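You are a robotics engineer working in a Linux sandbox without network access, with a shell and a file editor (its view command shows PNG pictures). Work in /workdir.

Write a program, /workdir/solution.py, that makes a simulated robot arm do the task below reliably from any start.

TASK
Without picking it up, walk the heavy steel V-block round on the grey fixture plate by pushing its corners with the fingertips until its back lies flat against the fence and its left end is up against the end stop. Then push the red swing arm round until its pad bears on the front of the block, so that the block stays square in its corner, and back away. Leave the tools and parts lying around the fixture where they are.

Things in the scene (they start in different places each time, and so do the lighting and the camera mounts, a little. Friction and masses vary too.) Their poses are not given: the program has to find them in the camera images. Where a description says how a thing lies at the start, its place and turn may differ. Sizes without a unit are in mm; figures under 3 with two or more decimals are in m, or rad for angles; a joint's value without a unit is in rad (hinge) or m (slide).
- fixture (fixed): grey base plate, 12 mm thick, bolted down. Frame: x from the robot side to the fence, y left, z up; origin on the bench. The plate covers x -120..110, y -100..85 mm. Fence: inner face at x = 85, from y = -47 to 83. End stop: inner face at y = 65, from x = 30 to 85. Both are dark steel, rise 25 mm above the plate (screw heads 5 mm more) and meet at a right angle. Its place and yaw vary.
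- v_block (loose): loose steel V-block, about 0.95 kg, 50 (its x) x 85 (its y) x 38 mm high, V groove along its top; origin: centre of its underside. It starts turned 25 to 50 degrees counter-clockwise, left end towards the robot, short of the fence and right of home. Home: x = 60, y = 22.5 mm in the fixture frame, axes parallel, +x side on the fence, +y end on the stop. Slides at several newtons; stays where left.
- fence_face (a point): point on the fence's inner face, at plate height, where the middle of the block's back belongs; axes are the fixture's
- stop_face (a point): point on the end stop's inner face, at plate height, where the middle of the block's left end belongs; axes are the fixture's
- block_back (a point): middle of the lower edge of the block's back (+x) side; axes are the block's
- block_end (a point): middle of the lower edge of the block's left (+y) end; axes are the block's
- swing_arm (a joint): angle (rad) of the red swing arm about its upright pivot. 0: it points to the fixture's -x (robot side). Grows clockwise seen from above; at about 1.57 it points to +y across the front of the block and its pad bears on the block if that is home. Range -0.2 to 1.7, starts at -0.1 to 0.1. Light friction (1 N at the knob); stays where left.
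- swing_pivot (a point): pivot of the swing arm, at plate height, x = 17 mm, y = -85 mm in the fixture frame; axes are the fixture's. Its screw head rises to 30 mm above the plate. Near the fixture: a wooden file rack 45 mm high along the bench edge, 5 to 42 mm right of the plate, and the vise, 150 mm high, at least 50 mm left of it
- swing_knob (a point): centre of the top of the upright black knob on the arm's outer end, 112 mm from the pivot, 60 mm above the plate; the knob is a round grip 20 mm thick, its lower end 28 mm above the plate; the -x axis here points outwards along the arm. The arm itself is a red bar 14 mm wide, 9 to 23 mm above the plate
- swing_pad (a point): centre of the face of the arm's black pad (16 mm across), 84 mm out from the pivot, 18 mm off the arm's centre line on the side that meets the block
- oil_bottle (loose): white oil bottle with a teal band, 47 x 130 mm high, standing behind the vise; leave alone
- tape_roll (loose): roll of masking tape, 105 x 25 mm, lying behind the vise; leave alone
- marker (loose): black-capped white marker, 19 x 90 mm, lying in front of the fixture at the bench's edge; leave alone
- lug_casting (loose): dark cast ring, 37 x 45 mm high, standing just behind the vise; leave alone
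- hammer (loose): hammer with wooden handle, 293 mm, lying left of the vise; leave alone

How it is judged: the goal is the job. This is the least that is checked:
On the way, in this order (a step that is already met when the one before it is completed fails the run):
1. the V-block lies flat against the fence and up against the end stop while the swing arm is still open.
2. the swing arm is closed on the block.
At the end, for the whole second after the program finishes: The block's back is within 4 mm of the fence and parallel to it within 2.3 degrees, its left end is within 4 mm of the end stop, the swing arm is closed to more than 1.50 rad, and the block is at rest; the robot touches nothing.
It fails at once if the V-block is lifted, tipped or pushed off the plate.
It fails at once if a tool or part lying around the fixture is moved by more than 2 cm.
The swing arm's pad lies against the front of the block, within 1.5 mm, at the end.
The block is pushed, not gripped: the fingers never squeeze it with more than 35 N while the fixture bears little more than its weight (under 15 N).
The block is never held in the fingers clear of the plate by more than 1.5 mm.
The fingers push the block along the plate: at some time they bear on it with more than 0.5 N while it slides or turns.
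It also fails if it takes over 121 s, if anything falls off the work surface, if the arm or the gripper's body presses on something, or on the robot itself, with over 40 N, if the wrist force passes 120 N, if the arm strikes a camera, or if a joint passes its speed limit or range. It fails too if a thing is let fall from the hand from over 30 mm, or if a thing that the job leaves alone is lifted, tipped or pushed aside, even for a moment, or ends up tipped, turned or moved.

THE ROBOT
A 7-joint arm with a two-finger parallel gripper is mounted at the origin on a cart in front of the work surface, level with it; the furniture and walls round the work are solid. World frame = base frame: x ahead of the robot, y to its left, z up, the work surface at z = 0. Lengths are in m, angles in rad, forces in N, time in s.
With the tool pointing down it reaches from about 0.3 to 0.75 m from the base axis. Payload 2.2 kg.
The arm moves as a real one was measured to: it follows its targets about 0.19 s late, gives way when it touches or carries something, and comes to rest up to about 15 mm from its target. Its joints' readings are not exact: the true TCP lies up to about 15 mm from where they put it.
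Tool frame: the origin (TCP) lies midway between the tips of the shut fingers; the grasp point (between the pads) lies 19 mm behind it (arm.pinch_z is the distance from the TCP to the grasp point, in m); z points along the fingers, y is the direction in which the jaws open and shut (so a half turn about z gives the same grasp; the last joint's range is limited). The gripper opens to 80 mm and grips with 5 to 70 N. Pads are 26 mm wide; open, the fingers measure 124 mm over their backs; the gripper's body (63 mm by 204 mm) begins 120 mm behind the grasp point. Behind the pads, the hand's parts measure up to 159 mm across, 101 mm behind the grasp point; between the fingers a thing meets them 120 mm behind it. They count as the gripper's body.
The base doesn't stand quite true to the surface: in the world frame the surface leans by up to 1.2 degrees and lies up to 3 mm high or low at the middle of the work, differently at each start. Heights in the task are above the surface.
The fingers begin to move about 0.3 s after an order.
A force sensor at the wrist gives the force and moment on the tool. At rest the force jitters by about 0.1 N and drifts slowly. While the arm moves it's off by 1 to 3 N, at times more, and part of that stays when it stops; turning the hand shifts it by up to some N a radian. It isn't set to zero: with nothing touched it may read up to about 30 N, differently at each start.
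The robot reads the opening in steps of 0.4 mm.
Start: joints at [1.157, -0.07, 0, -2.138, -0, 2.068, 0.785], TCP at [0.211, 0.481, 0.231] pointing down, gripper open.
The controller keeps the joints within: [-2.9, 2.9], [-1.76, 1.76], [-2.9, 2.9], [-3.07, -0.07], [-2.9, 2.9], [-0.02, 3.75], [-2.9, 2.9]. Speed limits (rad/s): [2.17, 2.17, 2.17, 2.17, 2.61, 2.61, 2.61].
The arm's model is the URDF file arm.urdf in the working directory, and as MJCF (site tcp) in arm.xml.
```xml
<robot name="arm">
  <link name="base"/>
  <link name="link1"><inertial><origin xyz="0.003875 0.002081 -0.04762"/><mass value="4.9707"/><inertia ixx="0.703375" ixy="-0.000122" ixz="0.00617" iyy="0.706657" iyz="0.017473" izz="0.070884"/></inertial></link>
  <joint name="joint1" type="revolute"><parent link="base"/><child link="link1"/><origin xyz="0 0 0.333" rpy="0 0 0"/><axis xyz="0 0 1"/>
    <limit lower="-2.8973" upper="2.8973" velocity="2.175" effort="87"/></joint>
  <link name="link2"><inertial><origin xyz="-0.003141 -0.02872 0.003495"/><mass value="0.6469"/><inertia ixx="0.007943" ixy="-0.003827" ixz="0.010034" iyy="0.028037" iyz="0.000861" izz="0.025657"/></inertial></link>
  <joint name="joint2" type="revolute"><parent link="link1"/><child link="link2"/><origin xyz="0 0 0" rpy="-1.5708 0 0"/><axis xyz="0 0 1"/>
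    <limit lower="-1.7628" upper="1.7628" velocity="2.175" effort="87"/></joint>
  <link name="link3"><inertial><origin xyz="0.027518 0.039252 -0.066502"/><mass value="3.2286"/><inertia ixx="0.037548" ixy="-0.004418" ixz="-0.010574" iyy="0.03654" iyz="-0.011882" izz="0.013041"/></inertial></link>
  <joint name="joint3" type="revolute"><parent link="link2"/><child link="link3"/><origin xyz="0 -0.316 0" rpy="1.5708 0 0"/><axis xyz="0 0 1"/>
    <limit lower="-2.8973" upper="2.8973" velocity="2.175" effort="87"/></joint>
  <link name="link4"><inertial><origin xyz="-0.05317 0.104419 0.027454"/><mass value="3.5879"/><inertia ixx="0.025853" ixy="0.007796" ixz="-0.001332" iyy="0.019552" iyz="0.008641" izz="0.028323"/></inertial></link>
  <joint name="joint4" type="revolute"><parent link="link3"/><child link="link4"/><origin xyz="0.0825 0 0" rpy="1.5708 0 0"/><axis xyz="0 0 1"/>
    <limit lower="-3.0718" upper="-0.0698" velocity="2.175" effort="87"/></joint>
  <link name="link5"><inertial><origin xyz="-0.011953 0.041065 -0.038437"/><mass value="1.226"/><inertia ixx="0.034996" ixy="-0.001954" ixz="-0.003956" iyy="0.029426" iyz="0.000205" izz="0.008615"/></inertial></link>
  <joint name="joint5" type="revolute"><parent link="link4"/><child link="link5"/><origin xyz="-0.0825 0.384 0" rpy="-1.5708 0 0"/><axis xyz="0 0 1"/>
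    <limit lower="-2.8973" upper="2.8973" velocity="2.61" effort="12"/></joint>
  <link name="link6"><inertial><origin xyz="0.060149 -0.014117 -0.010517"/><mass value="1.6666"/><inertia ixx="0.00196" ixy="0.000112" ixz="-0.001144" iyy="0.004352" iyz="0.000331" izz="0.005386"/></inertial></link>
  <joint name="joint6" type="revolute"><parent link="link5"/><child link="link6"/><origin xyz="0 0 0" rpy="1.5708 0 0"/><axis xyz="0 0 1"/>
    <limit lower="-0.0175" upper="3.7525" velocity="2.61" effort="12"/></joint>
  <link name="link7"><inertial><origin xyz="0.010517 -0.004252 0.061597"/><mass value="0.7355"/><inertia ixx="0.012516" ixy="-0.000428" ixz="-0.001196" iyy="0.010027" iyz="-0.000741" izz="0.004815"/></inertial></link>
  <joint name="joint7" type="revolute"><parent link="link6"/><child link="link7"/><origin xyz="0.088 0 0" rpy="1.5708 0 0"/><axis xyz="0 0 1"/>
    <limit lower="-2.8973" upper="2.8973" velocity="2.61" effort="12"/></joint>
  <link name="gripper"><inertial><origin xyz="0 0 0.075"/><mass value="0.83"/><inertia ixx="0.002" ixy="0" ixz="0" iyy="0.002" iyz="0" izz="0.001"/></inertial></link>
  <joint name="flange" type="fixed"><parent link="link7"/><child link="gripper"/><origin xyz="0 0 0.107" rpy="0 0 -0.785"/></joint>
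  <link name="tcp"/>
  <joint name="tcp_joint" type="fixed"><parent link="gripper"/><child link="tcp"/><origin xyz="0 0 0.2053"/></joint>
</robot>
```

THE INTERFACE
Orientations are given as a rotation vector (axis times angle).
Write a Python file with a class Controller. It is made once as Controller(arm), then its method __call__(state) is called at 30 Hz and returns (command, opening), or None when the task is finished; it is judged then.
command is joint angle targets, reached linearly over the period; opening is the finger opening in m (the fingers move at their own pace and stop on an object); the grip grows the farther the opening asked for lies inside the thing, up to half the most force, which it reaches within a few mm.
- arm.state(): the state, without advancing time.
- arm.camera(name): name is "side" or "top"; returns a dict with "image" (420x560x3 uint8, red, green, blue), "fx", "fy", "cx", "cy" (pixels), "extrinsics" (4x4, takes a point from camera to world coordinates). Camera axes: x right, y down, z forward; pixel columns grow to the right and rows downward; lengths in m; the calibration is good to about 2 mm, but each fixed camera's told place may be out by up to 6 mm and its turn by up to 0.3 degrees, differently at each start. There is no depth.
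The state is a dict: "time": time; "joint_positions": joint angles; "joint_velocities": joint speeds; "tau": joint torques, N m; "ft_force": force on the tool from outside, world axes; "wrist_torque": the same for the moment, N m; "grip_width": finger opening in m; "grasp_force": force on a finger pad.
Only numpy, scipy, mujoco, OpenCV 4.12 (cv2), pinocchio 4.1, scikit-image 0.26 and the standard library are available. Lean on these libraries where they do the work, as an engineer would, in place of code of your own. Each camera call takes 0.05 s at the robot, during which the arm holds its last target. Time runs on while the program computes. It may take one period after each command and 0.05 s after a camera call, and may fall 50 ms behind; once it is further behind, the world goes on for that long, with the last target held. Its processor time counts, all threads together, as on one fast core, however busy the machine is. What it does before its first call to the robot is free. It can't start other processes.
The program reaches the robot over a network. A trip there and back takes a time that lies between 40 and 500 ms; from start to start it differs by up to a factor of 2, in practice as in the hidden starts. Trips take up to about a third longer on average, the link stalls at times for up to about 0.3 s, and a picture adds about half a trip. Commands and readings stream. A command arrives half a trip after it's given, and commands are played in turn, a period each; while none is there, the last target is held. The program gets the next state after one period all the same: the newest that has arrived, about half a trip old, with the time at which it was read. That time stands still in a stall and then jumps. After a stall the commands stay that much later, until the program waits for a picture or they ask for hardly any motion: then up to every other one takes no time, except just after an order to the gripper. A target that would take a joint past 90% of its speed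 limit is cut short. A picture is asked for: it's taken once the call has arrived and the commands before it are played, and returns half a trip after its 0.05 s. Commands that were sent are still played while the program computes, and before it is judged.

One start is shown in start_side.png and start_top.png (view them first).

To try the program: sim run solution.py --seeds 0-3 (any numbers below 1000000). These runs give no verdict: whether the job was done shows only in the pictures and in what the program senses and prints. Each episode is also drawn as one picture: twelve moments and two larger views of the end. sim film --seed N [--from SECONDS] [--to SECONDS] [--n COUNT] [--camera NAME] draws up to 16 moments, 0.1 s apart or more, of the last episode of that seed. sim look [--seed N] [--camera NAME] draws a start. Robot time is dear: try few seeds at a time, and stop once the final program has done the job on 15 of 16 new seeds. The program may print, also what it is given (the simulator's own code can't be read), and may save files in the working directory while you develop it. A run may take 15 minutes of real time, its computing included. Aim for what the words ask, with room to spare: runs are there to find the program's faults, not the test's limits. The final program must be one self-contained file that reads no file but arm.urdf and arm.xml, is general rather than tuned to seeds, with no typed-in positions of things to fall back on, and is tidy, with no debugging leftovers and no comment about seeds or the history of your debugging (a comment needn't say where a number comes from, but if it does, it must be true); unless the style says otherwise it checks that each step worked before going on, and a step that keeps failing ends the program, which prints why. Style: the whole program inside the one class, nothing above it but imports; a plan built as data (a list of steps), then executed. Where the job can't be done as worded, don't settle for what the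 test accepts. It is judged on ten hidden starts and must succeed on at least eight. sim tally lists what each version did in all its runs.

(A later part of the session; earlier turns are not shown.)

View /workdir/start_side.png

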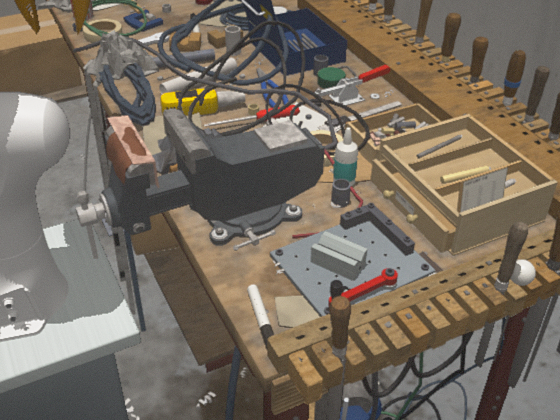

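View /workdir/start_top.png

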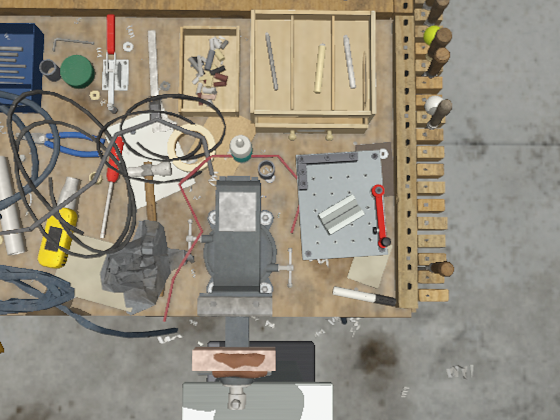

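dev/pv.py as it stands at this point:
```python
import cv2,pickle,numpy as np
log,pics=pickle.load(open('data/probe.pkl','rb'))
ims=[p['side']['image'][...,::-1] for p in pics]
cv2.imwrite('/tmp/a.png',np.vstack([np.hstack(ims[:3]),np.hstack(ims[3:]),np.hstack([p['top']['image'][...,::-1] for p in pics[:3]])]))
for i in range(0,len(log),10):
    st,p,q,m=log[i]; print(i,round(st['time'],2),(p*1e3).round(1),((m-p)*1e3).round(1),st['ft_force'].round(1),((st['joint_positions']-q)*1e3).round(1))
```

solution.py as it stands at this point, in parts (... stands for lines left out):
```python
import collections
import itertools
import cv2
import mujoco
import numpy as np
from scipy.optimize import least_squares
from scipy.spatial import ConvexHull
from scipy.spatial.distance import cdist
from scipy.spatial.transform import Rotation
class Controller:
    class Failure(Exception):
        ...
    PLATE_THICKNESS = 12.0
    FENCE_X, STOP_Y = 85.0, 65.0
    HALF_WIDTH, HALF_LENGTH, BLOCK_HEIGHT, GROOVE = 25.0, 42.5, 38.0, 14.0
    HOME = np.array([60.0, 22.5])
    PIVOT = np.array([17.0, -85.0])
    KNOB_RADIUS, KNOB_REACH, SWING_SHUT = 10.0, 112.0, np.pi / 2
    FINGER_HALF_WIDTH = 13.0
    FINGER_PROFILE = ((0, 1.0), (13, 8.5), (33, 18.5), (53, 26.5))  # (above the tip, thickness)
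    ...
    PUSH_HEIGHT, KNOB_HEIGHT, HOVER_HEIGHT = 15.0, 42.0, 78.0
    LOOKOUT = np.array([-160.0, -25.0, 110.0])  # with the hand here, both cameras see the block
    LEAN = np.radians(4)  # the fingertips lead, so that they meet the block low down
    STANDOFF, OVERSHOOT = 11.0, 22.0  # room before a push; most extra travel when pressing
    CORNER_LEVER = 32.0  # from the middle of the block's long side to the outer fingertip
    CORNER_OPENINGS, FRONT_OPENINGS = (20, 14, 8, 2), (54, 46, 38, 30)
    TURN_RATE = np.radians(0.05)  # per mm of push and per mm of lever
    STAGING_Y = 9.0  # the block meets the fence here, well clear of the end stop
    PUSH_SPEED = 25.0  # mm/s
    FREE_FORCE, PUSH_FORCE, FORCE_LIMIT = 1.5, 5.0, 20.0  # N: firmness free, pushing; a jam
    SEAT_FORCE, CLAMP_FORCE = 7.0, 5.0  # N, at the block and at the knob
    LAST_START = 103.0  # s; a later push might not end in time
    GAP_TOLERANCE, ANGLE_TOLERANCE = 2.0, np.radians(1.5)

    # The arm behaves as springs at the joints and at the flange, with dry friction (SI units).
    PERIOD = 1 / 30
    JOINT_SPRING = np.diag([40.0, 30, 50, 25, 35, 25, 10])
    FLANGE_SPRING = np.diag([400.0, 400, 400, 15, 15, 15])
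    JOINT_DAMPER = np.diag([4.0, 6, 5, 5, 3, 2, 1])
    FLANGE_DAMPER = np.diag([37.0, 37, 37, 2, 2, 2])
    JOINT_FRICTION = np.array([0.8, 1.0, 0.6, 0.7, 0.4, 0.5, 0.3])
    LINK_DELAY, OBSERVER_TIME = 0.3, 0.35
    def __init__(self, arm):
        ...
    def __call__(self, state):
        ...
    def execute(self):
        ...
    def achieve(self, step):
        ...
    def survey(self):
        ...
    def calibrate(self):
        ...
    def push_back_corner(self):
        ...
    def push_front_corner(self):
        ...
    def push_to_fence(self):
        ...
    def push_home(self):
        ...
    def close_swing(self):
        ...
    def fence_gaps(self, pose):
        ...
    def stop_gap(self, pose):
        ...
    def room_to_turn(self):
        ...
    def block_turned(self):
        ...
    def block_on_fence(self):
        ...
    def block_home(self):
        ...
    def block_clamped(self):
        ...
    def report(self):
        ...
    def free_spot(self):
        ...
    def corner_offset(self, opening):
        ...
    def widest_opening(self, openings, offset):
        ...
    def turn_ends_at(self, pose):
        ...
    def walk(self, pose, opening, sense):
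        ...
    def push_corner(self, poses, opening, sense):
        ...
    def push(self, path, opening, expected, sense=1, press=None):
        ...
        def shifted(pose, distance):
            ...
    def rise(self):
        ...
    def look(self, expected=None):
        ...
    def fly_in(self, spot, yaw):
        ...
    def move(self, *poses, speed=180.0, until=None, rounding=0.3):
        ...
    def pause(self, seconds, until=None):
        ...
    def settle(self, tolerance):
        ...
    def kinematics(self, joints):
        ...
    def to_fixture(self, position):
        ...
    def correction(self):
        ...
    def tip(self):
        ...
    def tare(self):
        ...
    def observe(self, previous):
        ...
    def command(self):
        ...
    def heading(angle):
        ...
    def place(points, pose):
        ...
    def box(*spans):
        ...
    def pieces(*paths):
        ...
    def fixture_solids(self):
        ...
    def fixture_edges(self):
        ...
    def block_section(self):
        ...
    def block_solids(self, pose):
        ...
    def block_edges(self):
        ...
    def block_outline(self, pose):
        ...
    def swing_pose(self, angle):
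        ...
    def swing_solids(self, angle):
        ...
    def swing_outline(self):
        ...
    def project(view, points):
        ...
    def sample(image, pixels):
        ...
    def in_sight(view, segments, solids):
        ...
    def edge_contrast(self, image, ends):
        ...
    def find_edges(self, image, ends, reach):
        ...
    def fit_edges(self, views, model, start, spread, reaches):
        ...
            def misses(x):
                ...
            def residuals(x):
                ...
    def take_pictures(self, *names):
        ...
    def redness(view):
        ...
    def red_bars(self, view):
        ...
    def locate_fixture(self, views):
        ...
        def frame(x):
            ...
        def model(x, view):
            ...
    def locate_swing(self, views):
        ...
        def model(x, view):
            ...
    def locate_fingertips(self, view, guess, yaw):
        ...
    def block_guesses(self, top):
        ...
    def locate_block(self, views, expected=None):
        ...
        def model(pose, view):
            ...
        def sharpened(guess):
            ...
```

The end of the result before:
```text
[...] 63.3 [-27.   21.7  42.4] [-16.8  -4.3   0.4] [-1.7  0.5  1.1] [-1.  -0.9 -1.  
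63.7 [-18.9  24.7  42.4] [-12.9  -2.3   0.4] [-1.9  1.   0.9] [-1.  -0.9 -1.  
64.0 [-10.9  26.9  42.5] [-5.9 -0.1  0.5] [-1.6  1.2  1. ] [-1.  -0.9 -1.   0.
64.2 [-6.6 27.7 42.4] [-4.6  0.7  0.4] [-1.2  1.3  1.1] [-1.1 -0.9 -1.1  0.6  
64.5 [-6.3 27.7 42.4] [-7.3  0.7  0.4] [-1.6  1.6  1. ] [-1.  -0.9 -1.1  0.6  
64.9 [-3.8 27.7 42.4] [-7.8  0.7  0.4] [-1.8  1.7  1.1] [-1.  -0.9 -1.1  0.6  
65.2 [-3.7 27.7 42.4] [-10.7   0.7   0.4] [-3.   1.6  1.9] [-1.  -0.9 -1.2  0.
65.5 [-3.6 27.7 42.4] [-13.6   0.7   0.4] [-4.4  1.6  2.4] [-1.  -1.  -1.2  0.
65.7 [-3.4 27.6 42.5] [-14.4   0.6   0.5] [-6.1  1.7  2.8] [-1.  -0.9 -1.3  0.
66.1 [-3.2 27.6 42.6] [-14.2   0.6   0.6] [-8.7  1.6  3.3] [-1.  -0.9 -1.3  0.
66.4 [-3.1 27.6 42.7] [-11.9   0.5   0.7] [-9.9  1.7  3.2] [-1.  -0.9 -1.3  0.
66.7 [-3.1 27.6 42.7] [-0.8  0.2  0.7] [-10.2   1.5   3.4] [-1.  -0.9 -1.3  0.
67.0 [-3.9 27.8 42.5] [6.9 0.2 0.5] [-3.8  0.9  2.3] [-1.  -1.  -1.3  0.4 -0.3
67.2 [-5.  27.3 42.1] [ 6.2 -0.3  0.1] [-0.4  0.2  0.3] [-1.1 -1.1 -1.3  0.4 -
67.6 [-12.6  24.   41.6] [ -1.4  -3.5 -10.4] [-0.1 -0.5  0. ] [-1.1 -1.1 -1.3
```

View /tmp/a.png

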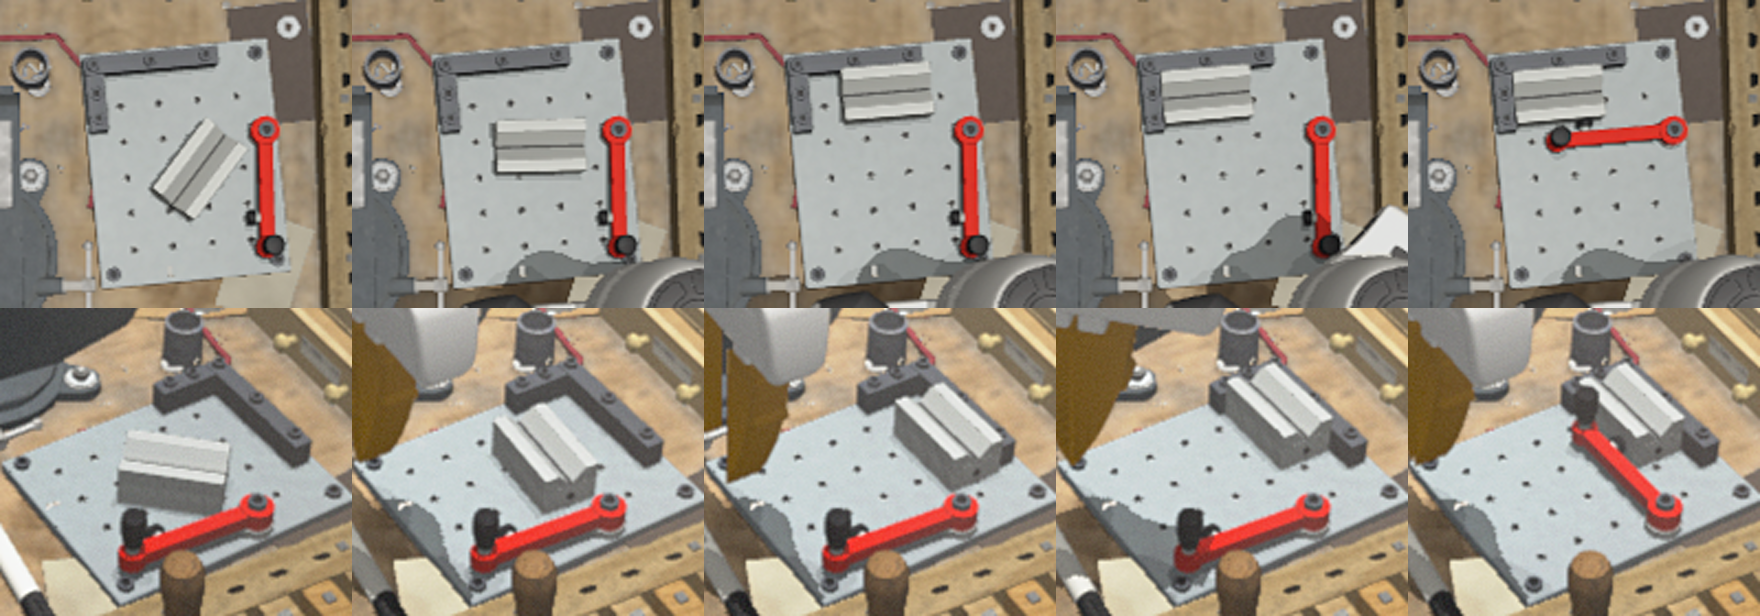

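```bash
cd /workdir; sed -i 's/SEAT_FORCE, CLAMP_FORCE = 7.0, 5.0/SEAT_FORCE, CLAMP_FORCE = 6.0, 5.0/' solution.py; md5sum solution.py; sim run solution.py --seeds 100-103
```

```text
f81eb2b3c6c17c67d8eb806f82414ef5  solution.py
seed 100: ran (66.28 s, 0.86 s of it while the program computed)
  peaks (forces smoothed over 0.04 s; joint_speed as a share of its limit): {'wrist_N': 10.58, 'joint_speed': 0.53}
  printed:
      1.2 s  find the fixture: done; block 77.8 mm from the fence, 43.8 mm from the stop, turned 47.6 deg; swing arm at -0.042 rad
     10.7 s  calibrate the hand: done; block 77.8 mm from the fence, 43.8 mm from the stop, turned 47.6 deg; swing arm at -0.042 rad
     10.7 s  turn the block by its back corner: done; block 77.8 mm from the fence, 43.8 mm from the stop, turned 47.6 deg; swing arm at -0.042 rad
     21.8 s  turn the block by its front corner: done; block 33.3 mm from the fence, 14.4 mm from the stop, turned -2.1 deg; swing arm at -0.046 rad
     34.0 s  push the block to the fence: done; block 0.4 mm from the fence, 12.9 mm from the stop, turned -1.2 deg; swing arm at -0.046 rad
     46.2 s  push the block to the end stop: done; block 0.0 mm from the fence, -0.3 mm from the stop, turned -0.0 deg; swing arm at -0.047 rad
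     64.7 s  close the swing arm: done; block 0.0 mm from the fence, -0.2 mm from the stop, turned -0.1 deg; swing arm at 1.576 rad
seed 101: ran (70.08 s, 0.85 s of it while the program computed)
  peaks (forces smoothed over 0.04 s; joint_speed as a share of its limit): {'wrist_N': 12.38, 'joint_speed': 0.52}
  printed:
      1.0 s  find the fixture: done; block 97.0 mm from the fence, 47.2 mm from the stop, turned 39.6 deg; swing arm at 0.005 rad
     11.8 s  calibrate the hand: done; block 97.0 mm from the fence, 47.2 mm from the stop, turned 39.6 deg; swing arm at 0.005 rad
     11.8 s  turn the block by its back corner: done; block 97.0 mm from the fence, 47.2 mm from the stop, turned 39.6 deg; swing arm at 0.005 rad
     23.3 s  turn the block by its front corner: done; block 60.7 mm from the fence, 26.4 mm from the stop, turned -3.2 deg; swing arm at 0.008 rad
     37.3 s  push the block to the fence: done; block 0.2 mm from the fence, 24.5 mm from the stop, turned -0.4 deg; swing arm at 0.008 rad
     50.2 s  push the block to the end stop: done; block 0.1 mm from the fence, -0.9 mm from the stop, turned -0.1 deg; swing arm at 0.007 rad
     68.5 s  close the swing arm: done; block 0.1 mm from the fence, -0.8 mm from the stop, turned -0.3 deg; swing arm at 1.571 rad
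seed 102: ran (68.47 s, 0.86 s of it while the program computed)
  peaks (forces smoothed over 0.04 s; joint_speed as a share of its limit): {'wrist_N': 10.91, 'joint_speed': 0.51}
  printed:
      0.9 s  find the fixture: done; block 80.6 mm from the fence, 40.5 mm from the stop, turned 38.7 deg; swing arm at 0.086 rad
     10.6 s  calibrate the hand: done; block 80.6 mm from the fence, 40.5 mm from the stop, turned 38.7 deg; swing arm at 0.086 rad
     10.6 s  turn the block by its back corner: done; block 80.6 mm from the fence, 40.5 mm from the stop, turned 38.7 deg; swing arm at 0.086 rad
     20.8 s  turn the block by its front corner: done; block 44.7 mm from the fence, 20.7 mm from the stop, turned -2.2 deg; swing arm at 0.084 rad
     35.0 s  push the block to the fence: done; block 0.3 mm from the fence, 20.2 mm from the stop, turned -1.0 deg; swing arm at 0.084 rad
     48.8 s  push the block to the end stop: done; block -0.3 mm from the fence, 0.3 mm from the stop, turned -0.1 deg; swing arm at 0.084 rad
     66.9 s  close the swing arm: done; block -0.1 mm from the fence, 0.2 mm from the stop, turned -0.3 deg; swing arm at 1.572 rad
seed 103: ran (79.68 s, 1.02 s of it while the program computed)
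  peaks (forces smoothed over 0.04 s; joint_speed as a share of its limit): {'wrist_N': 10.91, 'joint_speed': 0.55}
  printed:
      0.8 s  find the fixture: done; block 103.9 mm from the fence, 36.2 mm from the stop, turned 48.4 deg; swing arm at -0.095 rad
     10.4 s  calibrate the hand: done; block 103.9 mm from the fence, 36.2 mm from the stop, turned 48.4 deg; swing arm at -0.095 rad
     20.6 s  turn the block by its back corner: done; block 108.5 mm from the fence, 39.0 mm from the stop, turned 32.5 deg; swing arm at -0.094 rad
     32.3 s  turn the block by its front corner: done; block 79.5 mm from the fence, 24.7 mm from the stop, turned -2.2 deg; swing arm at -0.094 rad
     47.6 s  push the block to the fence: done; block 0.3 mm from the fence, 24.2 mm from the stop, turned -0.7 deg; swing arm at -0.095 rad
     59.5 s  push the block to the end stop: done; block 0.2 mm from the fence, -0.7 mm from the stop, turned -0.1 deg; swing arm at -0.093 rad
     78.2 s  close the swing arm: done; block 0.3 mm from the fence, -0.7 mm from the stop, turned -0.1 deg; swing arm at 1.573 rad
seed 100 drawn, picture: /workdir/pics/film_19_100.png
seed 101 drawn, picture: /workdir/pics/film_19_101.png
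seed 102 drawn, picture: /workdir/pics/film_19_102.png
seed 103 drawn, picture: /workdir/pics/film_19_103.png
4 run
```

View /workdir/pics/film_19_103.png

```bash
cd /workdir; sim run solution.py --seeds 104-109 | cut -c1-190
```

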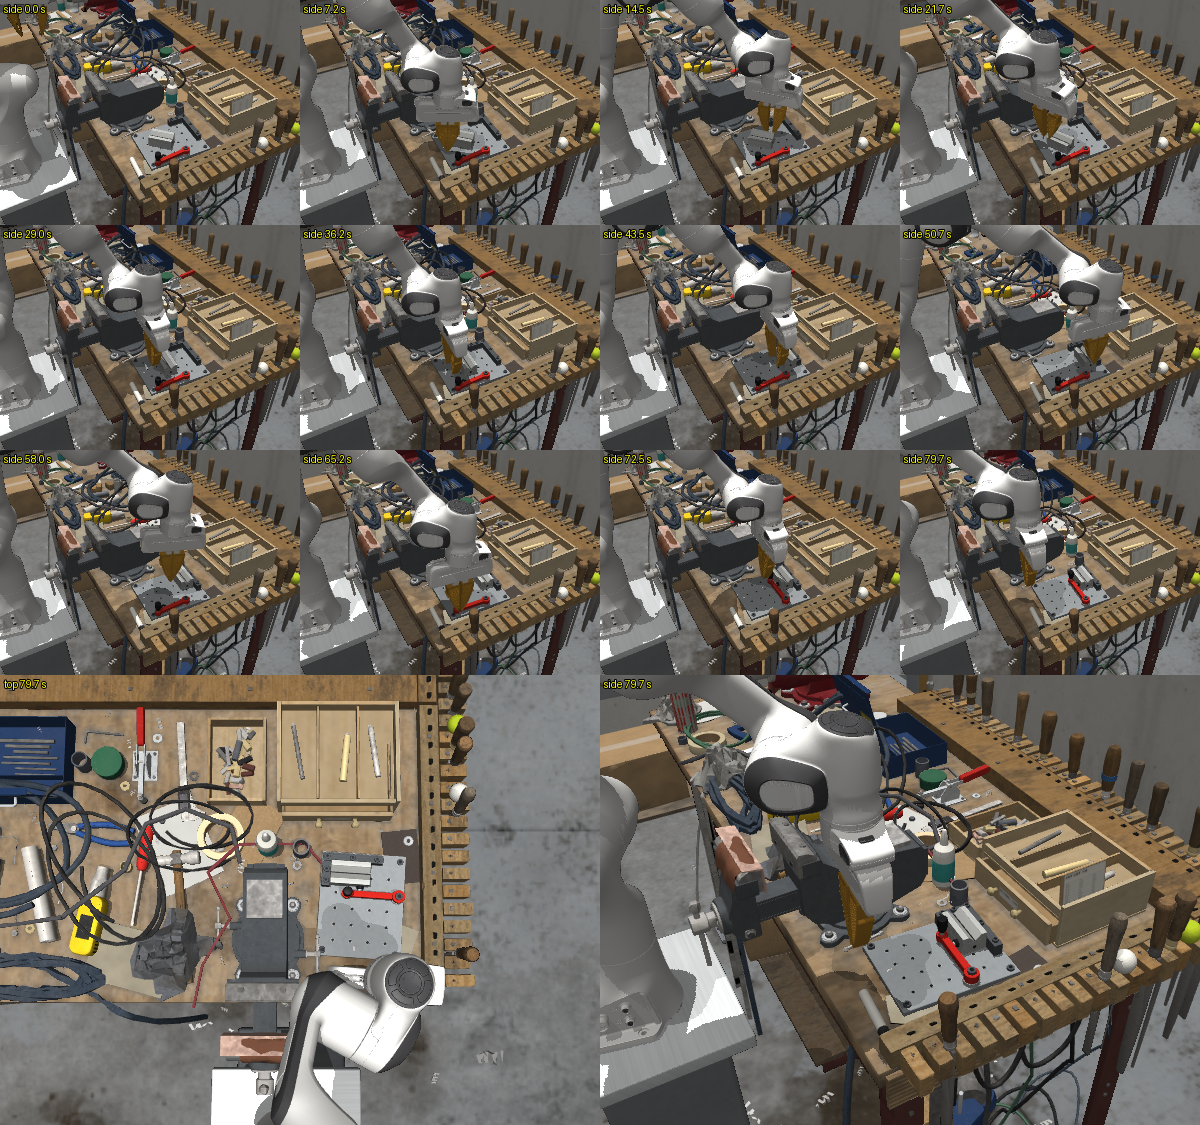

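```text
seed 104: ran (67.6 s, 0.94 s of it while the program computed)
  peaks (forces smoothed over 0.04 s; joint_speed as a share of its limit): {'wrist_N': 10.11, 'joint_speed': 0.52}
  printed:
      0.9 s  find the fixture: done; block 89.3 mm from the fence, 31.0 mm from the stop, turned 35.4 deg; swing arm at 0.025 rad
     10.9 s  calibrate the hand: done; block 89.3 mm from the fence, 31.0 mm from the stop, turned 35.4 deg; swing arm at 0.025 rad
     10.9 s  turn the block by its back corner: done; block 89.3 mm from the fence, 31.0 mm from the stop, turned 35.4 deg; swing arm at 0.025 rad
     21.1 s  turn the block by its front corner: done; block 53.7 mm from the fence, 12.3 mm from the stop, turned -2.6 deg; swing arm at 0.025 rad
     35.1 s  push the block to the fence: done; block 0.5 mm from the fence, 13.0 mm from the stop, turned -0.9 deg; swing arm at 0.025 rad
     47.7 s  push the block to the end stop: done; block -0.1 mm from the fence, -0.6 mm from the stop, turned 0.1 deg; swing arm at 0.023 rad
     66.1 s  close the swing arm: done; block -0.1 mm from the fence, -0.7 mm from the stop, turned -0.1 deg; swing arm at 1.575 rad
seed 105: ran (68.47 s, 0.86 s of it while the program computed)
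  peaks (forces smoothed over 0.04 s; joint_speed as a share of its limit): {'wrist_N': 10.68, 'joint_speed': 0.51}
  printed:
      1.0 s  find the fixture: done; block 88.9 mm from the fence, 38.9 mm from the stop, turned 35.5 deg; swing arm at -0.049 rad
     11.0 s  calibrate the hand: done; block 88.9 mm from the fence, 38.9 mm from the stop, turned 35.5 deg; swing arm at -0.049 rad
     11.0 s  turn the block by its back corner: done; block 88.9 mm from the fence, 38.9 mm from the stop, turned 35.5 deg; swing arm at -0.049 rad
     22.2 s  turn the block by its front corner: done; block 55.6 mm from the fence, 21.1 mm from the stop, turned -2.7 deg; swing arm at -0.049 rad
     35.7 s  push the block to the fence: done; block 0.2 mm from the fence, 20.9 mm from the stop, turned -0.3 deg; swing arm at -0.050 rad
     48.9 s  push the block to the end stop: done; block -0.0 mm from the fence, -0.6 mm from the stop, turned 0.1 deg; swing arm at -0.053 rad
     66.9 s  close the swing arm: done; block -0.2 mm from the fence, -0.6 mm from the stop, turned 0.2 deg; swing arm at 1.575 rad
seed 106: ran (82.51 s, 0.95 s of it while the program computed)
  peaks (forces smoothed over 0.04 s; joint_speed as a share of its limit): {'wrist_N': 11.11, 'joint_speed': 0.51}
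  printed:
      1.1 s  find the fixture: done; block 89.4 mm from the fence, 28.5 mm from the stop, turned 36.5 deg; swing arm at 0.009 rad
     10.6 s  calibrate the hand: done; block 89.4 mm from the fence, 28.5 mm from the stop, turned 36.5 deg; swing arm at 0.009 rad
     22.0 s  turn the block by its back corner: done; block 95.9 mm from the fence, 30.3 mm from the stop, turned 22.2 deg; swing arm at 0.006 rad
     33.4 s  turn the block by its front corner: done; block 77.3 mm from the fence, 24.3 mm from the stop, turned -2.7 deg; swing arm at 0.003 rad
     49.1 s  push the block to the fence: done; block 0.5 mm from the fence, 24.5 mm from the stop, turned -0.7 deg; swing arm at -0.000 rad
     62.6 s  push the block to the end stop: done; block 0.0 mm from the fence, -0.2 mm from the stop, turned -0.0 deg; swing arm at 0.007 rad
     80.9 s  close the swing arm: done; block 0.1 mm from the fence, -0.1 mm from the stop, turned -0.1 deg; swing arm at 1.570 rad
seed 107: ran (67.99 s, 0.97 s of it while the program computed)
  peaks (forces smoothed over 0.04 s; joint_speed as a share of its limit): {'wrist_N': 10.34, 'joint_speed': 0.52}
  printed:
      1.0 s  find the fixture: done; block 89.6 mm from the fence, 54.6 mm from the stop, turned 48.3 deg; swing arm at -0.077 rad
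     10.1 s  calibrate the hand: done; block 89.6 mm from the fence, 54.6 mm from the stop, turned 48.3 deg; swing arm at -0.077 rad
     10.1 s  turn the block by its back corner: done; block 89.6 mm from the fence, 54.6 mm from the stop, turned 48.3 deg; swing arm at -0.077 rad
     22.1 s  turn the block by its front corner: done; block 45.2 mm from the fence, 23.3 mm from the stop, turned -2.0 deg; swing arm at -0.077 rad
     36.1 s  push the block to the fence: done; block 0.3 mm from the fence, 22.1 mm from the stop, turned -0.5 deg; swing arm at -0.078 rad
     48.0 s  push the block to the end stop: done; block 0.3 mm from the fence, -0.1 mm from the stop, turned -0.1 deg; swing arm at -0.076 rad
     66.5 s  close the swing arm: done; block 0.4 mm from the fence, -0.1 mm from the stop, turned -0.3 deg; swing arm at 1.569 rad
seed 108: ran (69.62 s, 0.89 s of it while the program computed)
  peaks (forces smoothed over 0.04 s; joint_speed as a share of its limit): {'wrist_N': 10.61, 'joint_speed': 0.52}
  printed:
      1.0 s  find the fixture: done; block 75.8 mm from the fence, 41.9 mm from the stop, turned 44.5 deg; swing arm at -0.044 rad
     11.2 s  calibrate the hand: done; block 75.8 mm from the fence, 41.9 mm from the stop, turned 44.5 deg; swing arm at -0.044 rad
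     11.2 s  turn the block by its back corner: done; block 75.8 mm from the fence, 41.9 mm from the stop, turned 44.5 deg; swing arm at -0.044 rad
     22.8 s  turn the block by its front corner: done; block 35.3 mm from the fence, 17.2 mm from the stop, turned -3.1 deg; swing arm at -0.044 rad
     36.0 s  push the block to the fence: done; block 0.2 mm from the fence, 17.5 mm from the stop, turned -0.7 deg; swing arm at -0.046 rad
     48.7 s  push the block to the end stop: done; block -0.1 mm from the fence, -0.1 mm from the stop, turned -0.3 deg; swing arm at -0.046 rad
     68.1 s  close the swing arm: done; block -0.1 mm from the fence, -0.1 mm from the stop, turned -0.4 deg; swing arm at 1.580 rad
seed 109: ran (67.39 s, 0.86 s of it while the program computed)
  peaks (forces smoothed over 0.04 s; joint_speed as a share of its limit): {'wrist_N': 11.18, 'joint_speed': 0.52}
  printed:
      1.3 s  find the fixture: done; block 78.7 mm from the fence, 33.9 mm from the stop, turned 36.1 deg; swing arm at -0.018 rad
     10.4 s  calibrate the hand: done; block 78.7 mm from the fence, 33.9 mm from the stop, turned 36.1 deg; swing arm at -0.018 rad
     10.4 s  turn the block by its back corner: done; block 78.7 mm from the fence, 33.9 mm from the stop, turned 36.1 deg; swing arm at -0.018 rad
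     22.0 s  turn the block by its front corner: done; block 46.0 mm from the fence, 17.0 mm from the stop, turned -3.0 deg; swing arm at -0.016 rad
     35.5 s  push the block to the fence: done; block 0.7 mm from the fence, 15.9 mm from the stop, turned -0.9 deg; swing arm at -0.017 rad
     48.0 s  push the block to the end stop: done; block 0.3 mm from the fence, -0.8 mm from the stop, turned 0.3 deg; swing arm at -0.018 rad
     65.8 s  close the swing arm: done; block 0.5 mm from the fence, -0.7 mm from the stop, turned 0.2 deg; swing arm at 1.567 rad
seed 104 drawn, picture: /workdir/pics/film_25_104.png
seed 105 drawn, picture: /workdir/pics/film_25_105.png
seed 106 drawn, picture: /workdir/pics/film_25_106.png
seed 107 drawn, picture: /workdir/pics/film_25_107.png
seed 108 drawn, picture: /workdir/pics/film_25_108.png
seed 109 drawn, picture: /workdir/pics/film_25_109.png
6 run
```

```bash
cd /workdir; sim run solution.py --seeds 110-115 | grep -v -e 'calibrate the hand: done' -e printed: -e drawn | cut -c1-190; sim tally; md5sum solution.py
python - <<'E'
import cv2,glob,numpy as np
ims=[]
for s in range(100,116):
    im=cv2.imread(glob.glob(f'pics/film_*_{s}.png')[0])
    a=cv2.resize(im[675+130:675+350,220:480],None,fx=1.8,fy=1.8,interpolation=cv2.INTER_CUBIC);cv2.putText(a,str(s),(5,22),0,.8,(0,255,255),2);ims.append(a)
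cv2.imwrite('/tmp/a.png',np.vstack([np.hstack(ims[i:i+4]) for i in range(0,16,4)]))
E
```

View /tmp/a.png

```text
seed 110: ran (6.11 s, 0.87 s of it while the program computed)
  peaks (forces smoothed over 0.04 s; joint_speed as a share of its limit): {'wrist_N': 0.13, 'joint_speed': 0.01}
    find the fixture, try 1: the V-block is not in the pictures (match 0.35)
    find the fixture, try 2: the V-block is not in the pictures (match 0.35)
    find the fixture, try 3: the V-block is not in the pictures (match 0.32)
    gave up: could not find the fixture: after 3 tries, the V-block is not in the pictures (match 0.32)
seed 111: ran (5.33 s, 0.97 s of it while the program computed)
  peaks (forces smoothed over 0.04 s; joint_speed as a share of its limit): {'wrist_N': 0.11, 'joint_speed': 0.01}
    find the fixture, try 1: the V-block is not in the pictures (match 0.33)
    find the fixture, try 2: the V-block is not in the pictures (match 0.34)
    find the fixture, try 3: the V-block is not in the pictures (match 0.33)
    gave up: could not find the fixture: after 3 tries, the V-block is not in the pictures (match 0.33)
seed 112: ran (67.95 s, 0.84 s of it while the program computed)
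  peaks (forces smoothed over 0.04 s; joint_speed as a share of its limit): {'wrist_N': 11.4, 'joint_speed': 0.55}
      0.8 s  find the fixture: done; block 97.4 mm from the fence, 36.1 mm from the stop, turned 31.7 deg; swing arm at -0.042 rad
     10.0 s  turn the block by its back corner: done; block 97.4 mm from the fence, 36.1 mm from the stop, turned 31.7 deg; swing arm at -0.042 rad
     20.9 s  turn the block by its front corner: done; block 68.2 mm from the fence, 23.3 mm from the stop, turned -2.5 deg; swing arm at -0.044 rad
     35.3 s  push the block to the fence: done; block -0.1 mm from the fence, 22.2 mm from the stop, turned -0.4 deg; swing arm at -0.045 rad
     48.1 s  push the block to the end stop: done; block -0.1 mm from the fence, 0.1 mm from the stop, turned 0.1 deg; swing arm at -0.043 rad
     66.5 s  close the swing arm: done; block 0.0 mm from the fence, -0.1 mm from the stop, turned -0.3 deg; swing arm at 1.566 rad
seed 113: ran (67.6 s, 0.87 s of it while the program computed)
  peaks (forces smoothed over 0.04 s; joint_speed as a share of its limit): {'wrist_N': 11.51, 'joint_speed': 0.54}
      1.0 s  find the fixture: done; block 88.4 mm from the fence, 33.7 mm from the stop, turned 32.7 deg; swing arm at -0.118 rad
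     10.5 s  turn the block by its back corner: done; block 88.4 mm from the fence, 33.7 mm from the stop, turned 32.7 deg; swing arm at -0.118 rad
     20.5 s  turn the block by its front corner: done; block 58.6 mm from the fence, 18.8 mm from the stop, turned -2.1 deg; swing arm at -0.118 rad
     34.4 s  push the block to the fence: done; block 0.1 mm from the fence, 18.2 mm from the stop, turned -0.3 deg; swing arm at -0.116 rad
     47.3 s  push the block to the end stop: done; block -0.1 mm from the fence, 0.5 mm from the stop, turned -0.1 deg; swing arm at -0.116 rad
     66.1 s  close the swing arm: done; block -0.0 mm from the fence, 0.6 mm from the stop, turned -0.4 deg; swing arm at 1.566 rad
seed 114: ran (71.08 s, 0.85 s of it while the program computed)
  peaks (forces smoothed over 0.04 s; joint_speed as a share of its limit): {'wrist_N': 11.69, 'joint_speed': 0.54}
      1.2 s  find the fixture: done; block 104.2 mm from the fence, 54.4 mm from the stop, turned 48.2 deg; swing arm at -0.070 rad
     10.6 s  turn the block by its back corner: done; block 104.2 mm from the fence, 54.4 mm from the stop, turned 48.2 deg; swing arm at -0.070 rad
     23.4 s  turn the block by its front corner: done; block 60.2 mm from the fence, 22.6 mm from the stop, turned -2.1 deg; swing arm at -0.071 rad
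     37.4 s  push the block to the fence: done; block 0.8 mm from the fence, 21.8 mm from the stop, turned -0.5 deg; swing arm at -0.071 rad
     49.8 s  push the block to the end stop: done; block 0.7 mm from the fence, -0.5 mm from the stop, turned 0.0 deg; swing arm at -0.079 rad
     69.4 s  close the swing arm: done; block 0.7 mm from the fence, -0.5 mm from the stop, turned 0.2 deg; swing arm at 1.562 rad
seed 115: ran (68.28 s, 0.91 s of it while the program computed)
  peaks (forces smoothed over 0.04 s; joint_speed as a share of its limit): {'wrist_N': 10.91, 'joint_speed': 0.52}
      1.3 s  find the fixture: done; block 100.8 mm from the fence, 47.6 mm from the stop, turned 35.4 deg; swing arm at -0.060 rad
     10.5 s  turn the block by its back corner: done; block 100.8 mm from the fence, 47.6 mm from the stop, turned 35.4 deg; swing arm at -0.060 rad
     20.6 s  turn the block by its front corner: done; block 67.7 mm from the fence, 29.9 mm from the stop, turned -2.6 deg; swing arm at -0.061 rad
     34.9 s  push the block to the fence: done; block 0.5 mm from the fence, 29.0 mm from the stop, turned -0.6 deg; swing arm at -0.062 rad
     48.3 s  push the block to the end stop: done; block 0.2 mm from the fence, 0.2 mm from the stop, turned 0.0 deg; swing arm at -0.061 rad
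     66.7 s  close the swing arm: done; block 0.1 mm from the fence, 0.1 mm from the stop, turned -0.1 deg; swing arm at 1.573 rad
6 run
version 1, dev/grab.py: 10 runs, on seeds 0-9; peak wrist force 0 N, highest fall 0 mm, largest shift of a thing to be left alone 0 mm
version 2, dev/probe.py: 1 runs, on seeds 0; peak wrist force 1 N, highest fall 0 mm, largest shift of a thing to be left alone 0 mm
version 3, dev/logged.py: 2 runs, on seeds 2-3; peak wrist force 9 N, highest fall 0 mm, largest shift of a thing to be left alone 0 mm
version 4, dev/logged.py: 2 runs, on seeds 6-7; peak wrist force 12 N, highest fall 0 mm, largest shift of a thing to be left alone 0 mm
version 5, solution.py as it stands: 16 runs, on seeds 100-115; peak wrist force 12 N, highest fall 0 mm, largest shift of a thing to be left alone 0 mm
f81eb2b3c6c17c67d8eb806f82414ef5  solution.py
```

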